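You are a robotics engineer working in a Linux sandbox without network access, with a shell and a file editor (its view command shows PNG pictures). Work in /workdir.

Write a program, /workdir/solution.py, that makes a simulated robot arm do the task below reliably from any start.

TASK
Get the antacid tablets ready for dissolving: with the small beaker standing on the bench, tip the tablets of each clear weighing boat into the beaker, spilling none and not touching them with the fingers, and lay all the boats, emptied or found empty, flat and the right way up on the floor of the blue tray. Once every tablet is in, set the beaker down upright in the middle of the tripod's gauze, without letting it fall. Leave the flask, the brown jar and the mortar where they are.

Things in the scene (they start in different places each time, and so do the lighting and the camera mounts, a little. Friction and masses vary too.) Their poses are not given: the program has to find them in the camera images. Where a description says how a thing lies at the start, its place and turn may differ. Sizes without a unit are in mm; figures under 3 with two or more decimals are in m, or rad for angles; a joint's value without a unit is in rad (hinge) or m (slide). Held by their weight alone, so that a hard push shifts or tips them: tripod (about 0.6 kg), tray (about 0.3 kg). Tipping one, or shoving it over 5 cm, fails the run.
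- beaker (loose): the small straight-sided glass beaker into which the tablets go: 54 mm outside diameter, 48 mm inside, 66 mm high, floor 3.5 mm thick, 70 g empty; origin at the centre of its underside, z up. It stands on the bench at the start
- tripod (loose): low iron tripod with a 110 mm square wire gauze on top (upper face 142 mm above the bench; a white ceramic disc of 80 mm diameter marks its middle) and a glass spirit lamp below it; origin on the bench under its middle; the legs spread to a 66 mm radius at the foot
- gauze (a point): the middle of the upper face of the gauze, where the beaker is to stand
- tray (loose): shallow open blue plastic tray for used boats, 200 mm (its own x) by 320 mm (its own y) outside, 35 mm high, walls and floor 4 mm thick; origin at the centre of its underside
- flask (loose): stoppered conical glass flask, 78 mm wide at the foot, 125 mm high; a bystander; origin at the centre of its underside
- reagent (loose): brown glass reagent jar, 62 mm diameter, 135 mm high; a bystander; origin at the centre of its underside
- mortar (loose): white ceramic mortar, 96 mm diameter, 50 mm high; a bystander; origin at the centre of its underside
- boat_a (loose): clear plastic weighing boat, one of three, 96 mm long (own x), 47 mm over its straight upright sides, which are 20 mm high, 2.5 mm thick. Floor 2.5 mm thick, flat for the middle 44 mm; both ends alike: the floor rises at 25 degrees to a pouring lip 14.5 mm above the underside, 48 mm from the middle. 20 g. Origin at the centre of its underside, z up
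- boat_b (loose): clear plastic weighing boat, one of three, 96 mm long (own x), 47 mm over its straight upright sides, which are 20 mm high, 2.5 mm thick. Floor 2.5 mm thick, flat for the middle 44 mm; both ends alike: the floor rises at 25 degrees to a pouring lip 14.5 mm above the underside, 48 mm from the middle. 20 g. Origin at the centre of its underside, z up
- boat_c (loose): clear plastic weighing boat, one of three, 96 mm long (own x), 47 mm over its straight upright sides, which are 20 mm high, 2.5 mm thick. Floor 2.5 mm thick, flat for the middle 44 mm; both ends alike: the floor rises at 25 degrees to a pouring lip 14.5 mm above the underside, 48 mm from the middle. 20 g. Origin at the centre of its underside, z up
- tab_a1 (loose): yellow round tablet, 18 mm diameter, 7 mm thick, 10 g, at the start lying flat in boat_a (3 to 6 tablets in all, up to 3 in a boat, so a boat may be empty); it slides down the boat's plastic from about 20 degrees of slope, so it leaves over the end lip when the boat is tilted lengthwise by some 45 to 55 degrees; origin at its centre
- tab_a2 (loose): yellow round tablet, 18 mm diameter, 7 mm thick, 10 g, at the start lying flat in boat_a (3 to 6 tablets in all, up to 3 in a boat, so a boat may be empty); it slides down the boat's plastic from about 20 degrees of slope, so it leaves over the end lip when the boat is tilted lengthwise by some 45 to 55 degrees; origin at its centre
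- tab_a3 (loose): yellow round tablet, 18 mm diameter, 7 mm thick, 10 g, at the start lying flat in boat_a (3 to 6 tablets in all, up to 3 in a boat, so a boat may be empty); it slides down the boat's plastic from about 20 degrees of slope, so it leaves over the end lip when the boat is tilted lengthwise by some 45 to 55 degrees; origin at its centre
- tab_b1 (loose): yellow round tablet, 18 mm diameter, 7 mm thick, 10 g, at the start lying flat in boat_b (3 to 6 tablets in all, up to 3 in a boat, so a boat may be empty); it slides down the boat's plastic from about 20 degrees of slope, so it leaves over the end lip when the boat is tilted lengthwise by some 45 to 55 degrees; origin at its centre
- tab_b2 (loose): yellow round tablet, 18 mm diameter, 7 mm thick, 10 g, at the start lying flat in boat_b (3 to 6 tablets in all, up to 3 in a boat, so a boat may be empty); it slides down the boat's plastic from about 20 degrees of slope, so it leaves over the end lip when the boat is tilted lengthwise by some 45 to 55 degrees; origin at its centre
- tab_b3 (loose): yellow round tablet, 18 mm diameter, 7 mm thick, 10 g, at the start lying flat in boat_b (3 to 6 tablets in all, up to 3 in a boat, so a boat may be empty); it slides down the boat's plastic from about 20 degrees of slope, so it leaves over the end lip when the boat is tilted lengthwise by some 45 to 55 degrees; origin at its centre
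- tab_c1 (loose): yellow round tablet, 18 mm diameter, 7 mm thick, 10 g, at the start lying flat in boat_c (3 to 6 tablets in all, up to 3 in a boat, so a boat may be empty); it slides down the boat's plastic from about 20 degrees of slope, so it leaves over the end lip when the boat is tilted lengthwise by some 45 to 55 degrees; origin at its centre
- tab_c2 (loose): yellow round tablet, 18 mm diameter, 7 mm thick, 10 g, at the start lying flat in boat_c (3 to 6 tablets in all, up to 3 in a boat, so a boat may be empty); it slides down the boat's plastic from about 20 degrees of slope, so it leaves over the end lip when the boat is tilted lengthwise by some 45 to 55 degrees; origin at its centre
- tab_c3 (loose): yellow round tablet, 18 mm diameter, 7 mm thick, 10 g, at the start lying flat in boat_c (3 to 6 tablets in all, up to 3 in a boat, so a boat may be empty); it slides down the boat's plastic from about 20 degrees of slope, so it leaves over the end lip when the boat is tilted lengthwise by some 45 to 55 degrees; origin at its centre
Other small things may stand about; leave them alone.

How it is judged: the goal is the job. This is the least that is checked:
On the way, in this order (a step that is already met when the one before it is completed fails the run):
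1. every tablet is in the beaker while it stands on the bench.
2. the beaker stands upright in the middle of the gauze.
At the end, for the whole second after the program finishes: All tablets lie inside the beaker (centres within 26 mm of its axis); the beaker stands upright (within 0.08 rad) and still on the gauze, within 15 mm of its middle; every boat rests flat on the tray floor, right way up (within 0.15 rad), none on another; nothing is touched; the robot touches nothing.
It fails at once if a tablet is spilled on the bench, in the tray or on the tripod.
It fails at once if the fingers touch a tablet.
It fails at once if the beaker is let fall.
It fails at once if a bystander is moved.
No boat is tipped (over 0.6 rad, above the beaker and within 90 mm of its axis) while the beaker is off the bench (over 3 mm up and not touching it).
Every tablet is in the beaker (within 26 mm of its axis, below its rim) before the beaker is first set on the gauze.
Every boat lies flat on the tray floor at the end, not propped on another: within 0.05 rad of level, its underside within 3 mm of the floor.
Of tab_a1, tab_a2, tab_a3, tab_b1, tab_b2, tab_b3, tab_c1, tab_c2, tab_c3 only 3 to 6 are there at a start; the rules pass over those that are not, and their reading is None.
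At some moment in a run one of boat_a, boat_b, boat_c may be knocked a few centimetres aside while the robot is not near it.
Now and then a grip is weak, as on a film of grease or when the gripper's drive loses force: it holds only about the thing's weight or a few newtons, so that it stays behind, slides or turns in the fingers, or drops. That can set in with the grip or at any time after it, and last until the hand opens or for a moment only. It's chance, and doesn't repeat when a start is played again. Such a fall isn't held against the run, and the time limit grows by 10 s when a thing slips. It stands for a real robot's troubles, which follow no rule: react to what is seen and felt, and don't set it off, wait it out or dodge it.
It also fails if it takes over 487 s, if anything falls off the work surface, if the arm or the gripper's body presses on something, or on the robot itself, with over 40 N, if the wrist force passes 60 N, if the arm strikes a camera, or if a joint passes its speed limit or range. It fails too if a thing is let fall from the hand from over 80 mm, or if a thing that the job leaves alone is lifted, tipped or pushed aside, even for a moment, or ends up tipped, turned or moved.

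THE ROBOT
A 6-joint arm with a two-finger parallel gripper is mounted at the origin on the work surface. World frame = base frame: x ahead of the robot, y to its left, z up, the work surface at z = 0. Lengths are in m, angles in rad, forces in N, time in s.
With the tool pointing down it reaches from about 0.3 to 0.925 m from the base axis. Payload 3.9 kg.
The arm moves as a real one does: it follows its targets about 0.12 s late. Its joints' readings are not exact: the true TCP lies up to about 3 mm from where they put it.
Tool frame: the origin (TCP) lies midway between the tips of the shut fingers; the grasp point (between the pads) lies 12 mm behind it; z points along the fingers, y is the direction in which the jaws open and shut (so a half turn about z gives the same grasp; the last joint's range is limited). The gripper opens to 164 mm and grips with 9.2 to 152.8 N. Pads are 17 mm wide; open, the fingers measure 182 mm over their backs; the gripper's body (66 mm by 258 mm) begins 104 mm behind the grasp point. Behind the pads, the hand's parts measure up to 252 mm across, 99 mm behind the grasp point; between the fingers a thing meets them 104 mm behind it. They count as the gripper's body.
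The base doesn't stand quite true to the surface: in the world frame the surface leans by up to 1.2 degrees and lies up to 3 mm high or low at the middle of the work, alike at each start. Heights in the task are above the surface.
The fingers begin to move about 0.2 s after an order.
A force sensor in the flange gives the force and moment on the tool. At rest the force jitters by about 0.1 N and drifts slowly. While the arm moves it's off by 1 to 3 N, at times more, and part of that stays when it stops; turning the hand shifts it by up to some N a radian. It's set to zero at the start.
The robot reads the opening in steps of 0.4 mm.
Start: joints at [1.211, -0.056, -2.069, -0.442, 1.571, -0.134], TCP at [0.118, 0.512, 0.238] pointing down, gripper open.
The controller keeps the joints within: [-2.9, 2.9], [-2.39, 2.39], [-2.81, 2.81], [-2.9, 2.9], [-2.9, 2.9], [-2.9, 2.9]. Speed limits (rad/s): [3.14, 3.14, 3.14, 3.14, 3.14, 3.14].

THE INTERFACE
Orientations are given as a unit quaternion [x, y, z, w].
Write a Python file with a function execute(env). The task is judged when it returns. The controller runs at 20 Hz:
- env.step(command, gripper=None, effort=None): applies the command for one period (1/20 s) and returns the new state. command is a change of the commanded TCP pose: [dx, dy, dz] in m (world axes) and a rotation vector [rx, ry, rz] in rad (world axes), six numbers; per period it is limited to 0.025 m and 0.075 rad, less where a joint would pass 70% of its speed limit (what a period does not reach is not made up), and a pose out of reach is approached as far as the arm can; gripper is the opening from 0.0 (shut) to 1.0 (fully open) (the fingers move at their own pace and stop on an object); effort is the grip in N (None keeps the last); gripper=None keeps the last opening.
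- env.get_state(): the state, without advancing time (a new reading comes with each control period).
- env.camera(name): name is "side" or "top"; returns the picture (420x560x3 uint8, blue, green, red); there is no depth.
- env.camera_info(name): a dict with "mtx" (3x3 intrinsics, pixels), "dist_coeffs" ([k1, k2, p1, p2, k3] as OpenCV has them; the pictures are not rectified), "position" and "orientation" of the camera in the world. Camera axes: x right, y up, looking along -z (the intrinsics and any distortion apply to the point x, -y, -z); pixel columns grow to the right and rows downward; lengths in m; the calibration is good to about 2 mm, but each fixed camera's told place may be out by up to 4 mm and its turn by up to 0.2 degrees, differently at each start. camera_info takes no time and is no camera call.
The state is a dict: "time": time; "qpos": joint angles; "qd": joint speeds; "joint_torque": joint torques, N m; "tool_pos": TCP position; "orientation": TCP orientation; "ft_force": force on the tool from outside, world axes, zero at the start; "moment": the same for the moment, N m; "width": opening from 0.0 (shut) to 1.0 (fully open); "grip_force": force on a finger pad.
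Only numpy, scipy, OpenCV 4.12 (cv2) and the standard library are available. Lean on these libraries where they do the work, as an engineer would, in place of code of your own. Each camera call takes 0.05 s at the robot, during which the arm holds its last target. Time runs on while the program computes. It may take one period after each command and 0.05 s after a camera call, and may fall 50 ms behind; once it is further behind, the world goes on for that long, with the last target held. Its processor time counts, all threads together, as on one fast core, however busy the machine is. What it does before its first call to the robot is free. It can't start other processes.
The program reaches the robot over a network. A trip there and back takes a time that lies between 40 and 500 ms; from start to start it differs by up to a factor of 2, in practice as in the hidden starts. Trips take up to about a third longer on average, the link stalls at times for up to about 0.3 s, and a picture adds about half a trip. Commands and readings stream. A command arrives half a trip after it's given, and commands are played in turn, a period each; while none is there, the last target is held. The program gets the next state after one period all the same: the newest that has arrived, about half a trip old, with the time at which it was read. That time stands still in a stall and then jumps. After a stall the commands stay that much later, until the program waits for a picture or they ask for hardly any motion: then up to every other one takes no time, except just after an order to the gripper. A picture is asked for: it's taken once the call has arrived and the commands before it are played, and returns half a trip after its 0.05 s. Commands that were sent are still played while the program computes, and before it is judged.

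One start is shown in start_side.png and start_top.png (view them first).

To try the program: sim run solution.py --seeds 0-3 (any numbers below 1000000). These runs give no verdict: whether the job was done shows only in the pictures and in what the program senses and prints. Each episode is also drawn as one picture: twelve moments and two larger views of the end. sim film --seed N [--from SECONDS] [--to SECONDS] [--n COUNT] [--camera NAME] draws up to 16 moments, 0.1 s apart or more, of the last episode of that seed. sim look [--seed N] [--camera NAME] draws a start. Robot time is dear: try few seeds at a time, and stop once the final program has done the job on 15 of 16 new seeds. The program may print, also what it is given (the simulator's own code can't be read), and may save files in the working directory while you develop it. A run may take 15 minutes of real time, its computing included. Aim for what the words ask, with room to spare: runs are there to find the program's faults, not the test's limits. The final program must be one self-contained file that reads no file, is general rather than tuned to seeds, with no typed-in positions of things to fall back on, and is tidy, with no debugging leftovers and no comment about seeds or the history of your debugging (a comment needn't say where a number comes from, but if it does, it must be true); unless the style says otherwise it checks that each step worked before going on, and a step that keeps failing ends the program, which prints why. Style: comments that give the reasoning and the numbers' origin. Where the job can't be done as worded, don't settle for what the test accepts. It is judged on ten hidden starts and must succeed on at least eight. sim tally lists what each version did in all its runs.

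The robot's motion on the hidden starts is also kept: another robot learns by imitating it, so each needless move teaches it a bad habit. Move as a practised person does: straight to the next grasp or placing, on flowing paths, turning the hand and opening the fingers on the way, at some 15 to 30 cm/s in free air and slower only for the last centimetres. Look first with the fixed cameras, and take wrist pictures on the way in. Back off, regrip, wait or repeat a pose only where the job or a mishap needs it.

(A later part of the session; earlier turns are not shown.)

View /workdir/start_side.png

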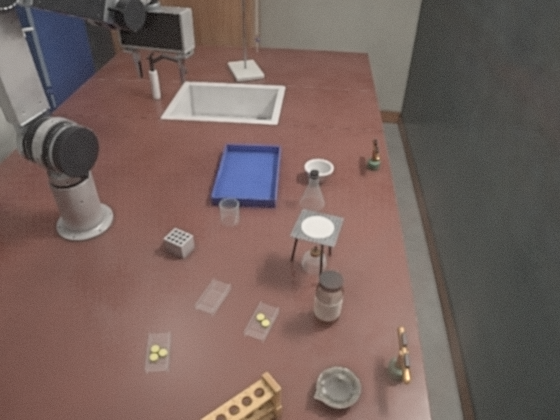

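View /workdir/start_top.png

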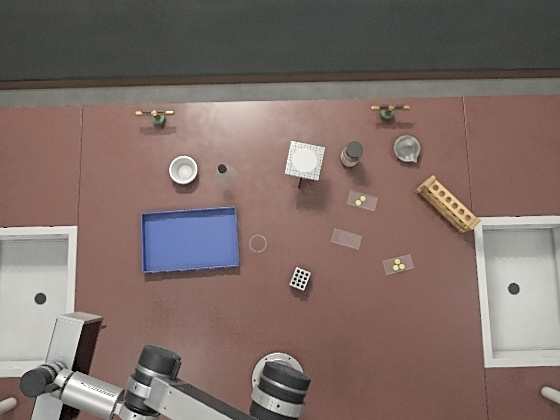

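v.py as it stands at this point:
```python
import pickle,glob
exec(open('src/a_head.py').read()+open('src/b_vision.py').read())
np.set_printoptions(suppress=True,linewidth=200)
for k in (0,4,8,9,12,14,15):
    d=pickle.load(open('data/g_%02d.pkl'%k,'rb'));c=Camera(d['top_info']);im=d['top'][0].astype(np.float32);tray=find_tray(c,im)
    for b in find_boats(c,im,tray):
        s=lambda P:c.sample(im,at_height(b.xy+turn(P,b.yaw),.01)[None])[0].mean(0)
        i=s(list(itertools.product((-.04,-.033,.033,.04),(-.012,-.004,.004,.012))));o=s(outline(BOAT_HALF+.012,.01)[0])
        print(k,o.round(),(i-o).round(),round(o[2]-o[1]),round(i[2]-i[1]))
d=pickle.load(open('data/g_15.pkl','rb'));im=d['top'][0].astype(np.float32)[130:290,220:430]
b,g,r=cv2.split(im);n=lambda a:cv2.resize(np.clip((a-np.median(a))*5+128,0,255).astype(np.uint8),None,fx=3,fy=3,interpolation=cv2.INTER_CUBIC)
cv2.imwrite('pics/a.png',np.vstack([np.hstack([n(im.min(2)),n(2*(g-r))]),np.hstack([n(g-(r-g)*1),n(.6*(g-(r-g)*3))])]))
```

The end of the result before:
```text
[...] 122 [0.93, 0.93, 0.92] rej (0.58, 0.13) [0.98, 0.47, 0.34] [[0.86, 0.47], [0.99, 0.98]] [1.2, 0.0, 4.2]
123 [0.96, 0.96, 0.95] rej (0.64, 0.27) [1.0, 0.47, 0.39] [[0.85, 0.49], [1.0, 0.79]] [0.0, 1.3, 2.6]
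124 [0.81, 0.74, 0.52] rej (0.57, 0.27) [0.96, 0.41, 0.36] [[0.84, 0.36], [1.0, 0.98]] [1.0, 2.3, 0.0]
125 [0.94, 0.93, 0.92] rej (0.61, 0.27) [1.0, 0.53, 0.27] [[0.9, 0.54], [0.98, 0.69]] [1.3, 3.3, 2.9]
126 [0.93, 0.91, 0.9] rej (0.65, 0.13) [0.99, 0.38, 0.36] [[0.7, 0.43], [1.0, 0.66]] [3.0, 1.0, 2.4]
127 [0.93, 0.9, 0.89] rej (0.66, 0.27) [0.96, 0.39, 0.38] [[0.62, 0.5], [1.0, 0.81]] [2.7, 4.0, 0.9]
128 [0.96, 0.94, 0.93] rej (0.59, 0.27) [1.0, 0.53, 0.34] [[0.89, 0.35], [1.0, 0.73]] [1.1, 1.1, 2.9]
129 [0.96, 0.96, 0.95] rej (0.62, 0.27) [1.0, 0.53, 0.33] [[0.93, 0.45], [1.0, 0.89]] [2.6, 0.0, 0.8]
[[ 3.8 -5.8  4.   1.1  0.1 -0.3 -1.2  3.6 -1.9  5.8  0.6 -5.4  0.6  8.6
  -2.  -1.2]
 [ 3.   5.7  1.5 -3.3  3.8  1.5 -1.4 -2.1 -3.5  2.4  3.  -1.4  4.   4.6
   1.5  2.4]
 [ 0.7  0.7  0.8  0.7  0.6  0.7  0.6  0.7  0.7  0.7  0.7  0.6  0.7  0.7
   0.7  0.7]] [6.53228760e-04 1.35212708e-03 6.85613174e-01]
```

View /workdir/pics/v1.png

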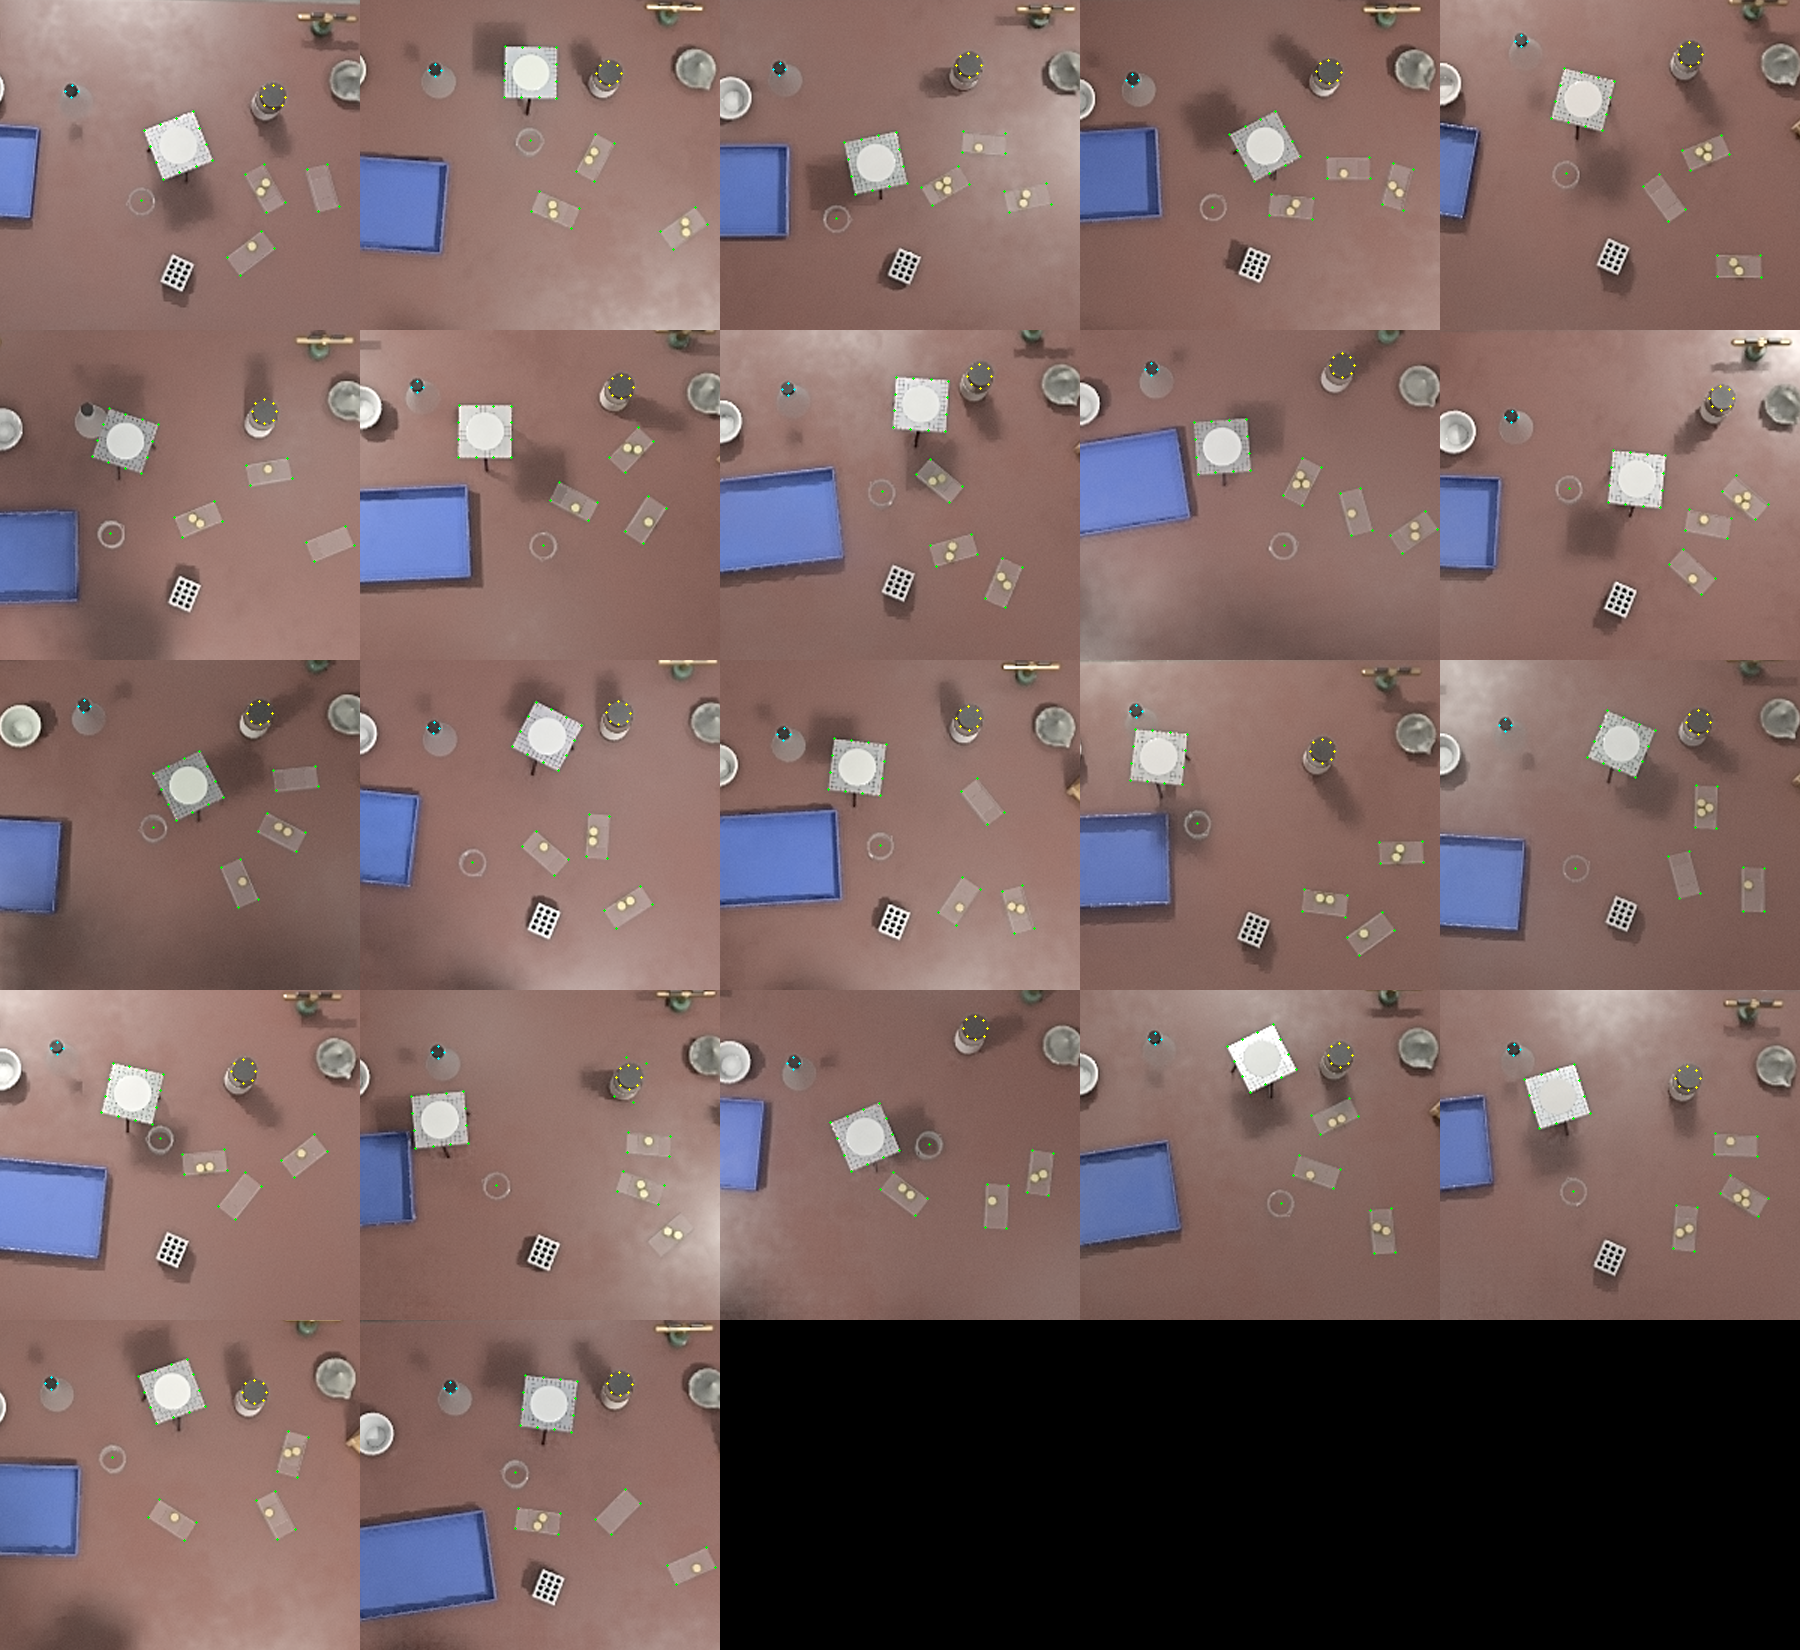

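```bash
cd /workdir; cat > src/c_arm.py <<'E'

# ---------------------------------------------------------------- the arm's shape

# Link lengths, fitted to logged joint angles and TCP poses (an exact fit).
SHOULDER_HEIGHT, SIDE_OFFSET = 0.2735, 0.0702
UPPER_ARM, FOREARM, WRIST_LINK, TOOL_LENGTH = 0.423, 0.3556, 0.2226, 0.3053
JOINT_RANGE = np.array([2.9, 2.39, 2.81, 2.9, 2.9, 2.9]) - 0.05


def tool_axes(poses):
    """Rotation matrices of hand poses."""
    cy, sy, cp, sp = (f(poses[:, i]) for i in (3, 4) for f in (np.cos, np.sin))
    rows = [[cy * cp, sy, cy * sp], [sy * cp, -cy, sy * sp], [sp, 0 * sp, -cp]]
    return np.array(rows).transpose(2, 0, 1)


def unit(vectors):
    return vectors / np.linalg.norm(vectors, axis=-1, keepdims=True)


def solve_arm(poses):
    """Joint angles (NaN out of reach) and the links' frames, in the start's posture.

    Joints 2 to 4 are parallel, so the wrist's centre fixes joint 1, and the wrist
    link lies square to both their axis and the tool.
    """
    to_world = BENCH_TURN.as_matrix()
    axes = to_world @ tool_axes(poses)
    wrist = poses[:, :3] @ to_world.T + BENCH_ORIGIN - TOOL_LENGTH * axes[..., 2]
    dot = lambda a, b: (a * b).sum(-1)
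    with np.errstate(invalid="ignore"):
        q1 = np.arctan2(wrist[:, 1], wrist[:, 0]) - np.arcsin(SIDE_OFFSET / np.hypot(*wrist.T[:2]))
        ahead = at_height(heading(q1).T, 0.0)
        up = np.array([0.0, 0.0, 1.0])
        left = np.cross(up, ahead)
        link = unit(np.cross(axes[..., 2], left))
        joint4 = wrist - WRIST_LINK * link
        out, rise = dot(joint4, ahead), joint4[:, 2] - SHOULDER_HEIGHT
        bend = np.arccos((out ** 2 + rise ** 2 - UPPER_ARM ** 2 - FOREARM ** 2)
                         / (2 * UPPER_ARM * FOREARM))
        q5 = np.arccos(-dot(axes[..., 2], left))
    q2 = np.arctan2(out, rise) - np.arctan2(FOREARM * np.sin(bend), UPPER_ARM + FOREARM * np.cos(bend))
    q4 = wrap(np.arctan2(dot(link, ahead), link[:, 2]) - q2 - bend)
    q6 = np.arctan2(-dot(link, axes[..., 1]), dot(link, axes[..., 0]))

    def frame(origin, along):
        return ((origin - BENCH_ORIGIN) @ to_world,
                to_world.T @ np.stack([np.cross(left, along), left, along], -1))

    upper, fore = (np.sin(a)[:, None] * ahead + np.cos(a)[:, None] * up for a in (q2, q2 + bend))
    shoulder = SHOULDER_HEIGHT * up + SIDE_OFFSET * left
    frames = dict(tool=(poses[:, :3], tool_axes(poses)), upper=frame(shoulder, upper),
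                  fore=frame(joint4, fore), link=frame(joint4, link))
    return np.stack([q1, q2, -bend, q4, q5, q6], 1), frames


# Boxes round the parts: frame, lowest and highest corner. The hand is as the task
# describes it; the rest was matched to pictures of the arm.
ARM_BOXES = [
    ("tool", (-0.033, -0.129, -0.265), (0.033, 0.129, -0.111)),  # hand's body
    ("tool", (-0.040, -0.040, -0.375), (0.040, 0.040, -0.265)),  # flange and joint 6
    ("link", (-0.040, -0.040, 0.0), (0.040, 0.040, WRIST_LINK)),
    ("link", (-0.052, -0.165, -0.052), (0.052, 0.035, 0.052)),  # joint 4's housing
    ("fore", (-0.040, -0.105, -FOREARM), (0.040, -0.030, 0.0)),
    ("upper", (-0.070, -0.110, UPPER_ARM - 0.07), (0.070, 0.100, UPPER_ARM + 0.07)),  # elbow
]


def finger_boxes(opening):
    boxes = []
    for half_width, thickness, z in ((0.0085, 0.009, (-0.055, 0)), (0.013, 0.016, (-0.111, -0.055))):
        for y in (opening / 2, -opening / 2 - thickness):
            boxes.append(("tool", (-half_width, y, z[0]), (half_width, y + thickness, z[1])))
    return boxes


def place_boxes(frames, boxes):
    """Each box as (middles, axes, half size), with a middle and axes for every pose."""
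    placed = []
    for name, low, high in boxes:
        origin, axes = frames[name]
        placed.append((origin + axes @ np.add(low, high) / 2, axes, np.subtract(high, low) / 2))
    return placed
E
cat > v.py <<'E'
import pickle,glob
exec(''.join(open('src/'+f).read() for f in ('a_head.py','b_vision.py','c_arm.py')))
np.set_printoptions(suppress=True,linewidth=200,precision=3)
log,pics,ti,si=pickle.load(open('probe.pkl','rb'))
rows=[]
for s,t,sd in pics[1:]:
    Rm=(BENCH_TURN.inv()*Rotation.from_quat(s['orientation'])).as_matrix();p=BENCH_TURN.inv().apply(s['tool_pos']-BENCH_ORIGIN)
    yaw=np.arctan2(Rm[0,1],-Rm[1,1]);pose=np.r_[p,yaw,np.arctan2(Rm[2,0],-Rm[2,2])][None]
    q,fr=solve_arm(pose);print(q[0],s['qpos'])
    row=[]
    for info,im in ((ti,t),(si,sd)):
        c=Camera(info);v=cv2.resize(im,None,fx=1.6,fy=1.6,interpolation=cv2.INTER_CUBIC)
        for m,a,h in place_boxes(fr,ARM_BOXES+finger_boxes(s['width']*.164)):
            P=m[0]+(np.array(list(itertools.product((-1,1),repeat=3)))*h)@a[0].T
            cv2.polylines(v,[cv2.convexHull(np.rint(c.project(P)*1.6+.3).astype(np.int32))],True,(0,255,0))
        row.append(v[100:,160:] if im is t else v[:572,:700])
    rows.append(np.hstack(row))
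cv2.imwrite('pics/a.png',np.vstack(rows[:3]))
for k in range(16):
    d=pickle.load(open('data/g_%02d.pkl'%k,'rb'));c=Camera(d['top_info']);im=d['top'][0].astype(np.float32);align_on_base(c,im);g=find_gauze(c,im);s=Camera(d['side_info'])
    dark=cv2.morphologyEx(d['side'][0][...,2],cv2.MORPH_BLACKHAT,np.ones((7,7),np.uint8)).astype(np.float32)
    z=np.linspace(.005,.09,12);best=[]
    for a in np.radians(np.arange(120,240,2)):
      for rt in (.04,.045,.05,.055,.06):
        for dx in (-.004,-.002,0,.002,.004):
          P=np.array([at_height(g.xy+[dx,0]+np.outer(.066+(rt-.066)*z/.138,heading(a+j*2.0944)),z) for j in range(3)])
          best.append((s.sample(dark,P).mean(),np.degrees(a),rt,dx))
    b=max(best);print(k,np.array(b),wrap(b[1]-np.degrees(g.yaw),90).round(),g.xy)
E
python3 v.py
```

View /workdir/pics/a.png

```text
[-0.79   0.318 -1.034  0.204  1.585  0.779] [-0.784  0.333 -1.004  0.233  1.57   0.785]
[-0.518  0.145 -1.805 -0.865  0.908  0.891] [-0.515  0.148 -1.793 -0.84   0.898  0.889]
[-0.424 -0.089 -2.039 -0.176  2.032 -2.046] [-0.419 -0.078 -2.018 -0.151  2.025 -2.039]
[ 0.15  -0.064 -2.112 -0.415  1.077 -1.399] [ 0.149 -0.056 -2.091 -0.384  1.08  -1.401]
0 [ 62.242 184.      0.05    0.004] -9.0 [0.587 0.15 ]
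1 [ 47.782 176.      0.04    0.   ] 1.0 [0.627 0.009]
2 [ 67.801 154.      0.04    0.004] -0.0 [ 0.588 -0.095]
3 [ 58.767 160.      0.04    0.002] -1.0 [ 0.693 -0.056]
4 [ 49.875 162.      0.04   -0.002] 1.0 [ 0.656 -0.038]
5 [ 76.345 154.      0.04    0.   ] 1.0 [ 0.619 -0.144]
6 [ 44.71  172.      0.04    0.002] 2.0 [ 0.687 -0.083]
7 [ 38.495 198.      0.04    0.   ] -1.0 [ 0.704 -0.08 ]
8 [ 39.399 172.      0.04   -0.002] -1.0 [ 0.689 -0.063]
9 [ 42.374 206.      0.04   -0.004] 2.0 [0.598 0.101]
10 [ 34.135 200.      0.045  -0.004] 0.0 [ 0.706 -0.002]
11 [ 47.547 158.      0.045   0.   ] -1.0 [0.624 0.109]
12 [ 59.781 158.      0.04   -0.002] 0.0 [0.543 0.002]
13 [ 72.61  152.      0.04   -0.002] 1.0 [0.626 0.012]
14 [ 51.763 184.      0.05    0.004] -9.0 [ 0.622 -0.059]
15 [ 44.333 172.      0.04   -0.002] 1.0 [0.7   0.001]
```

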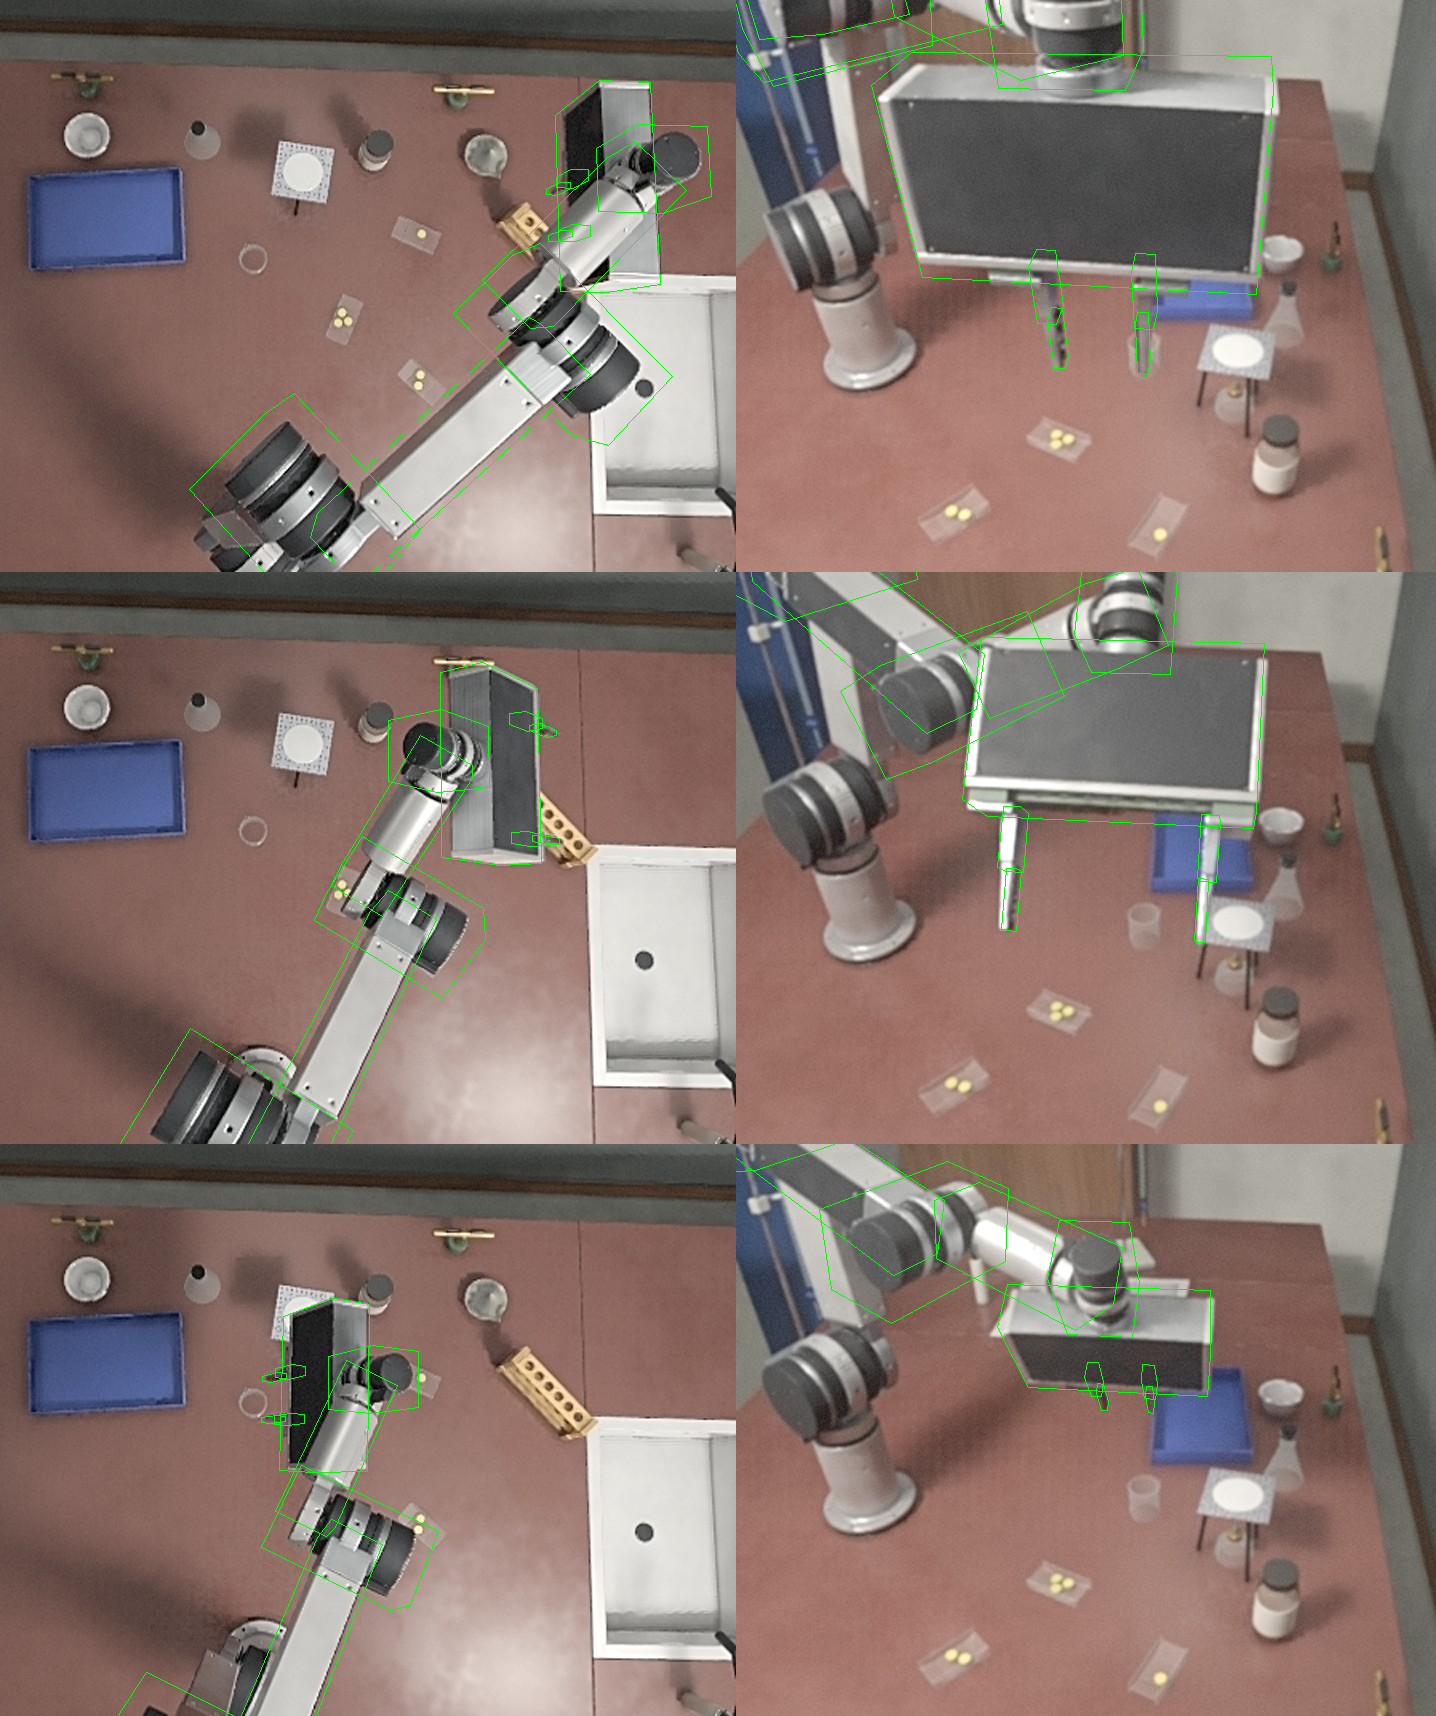

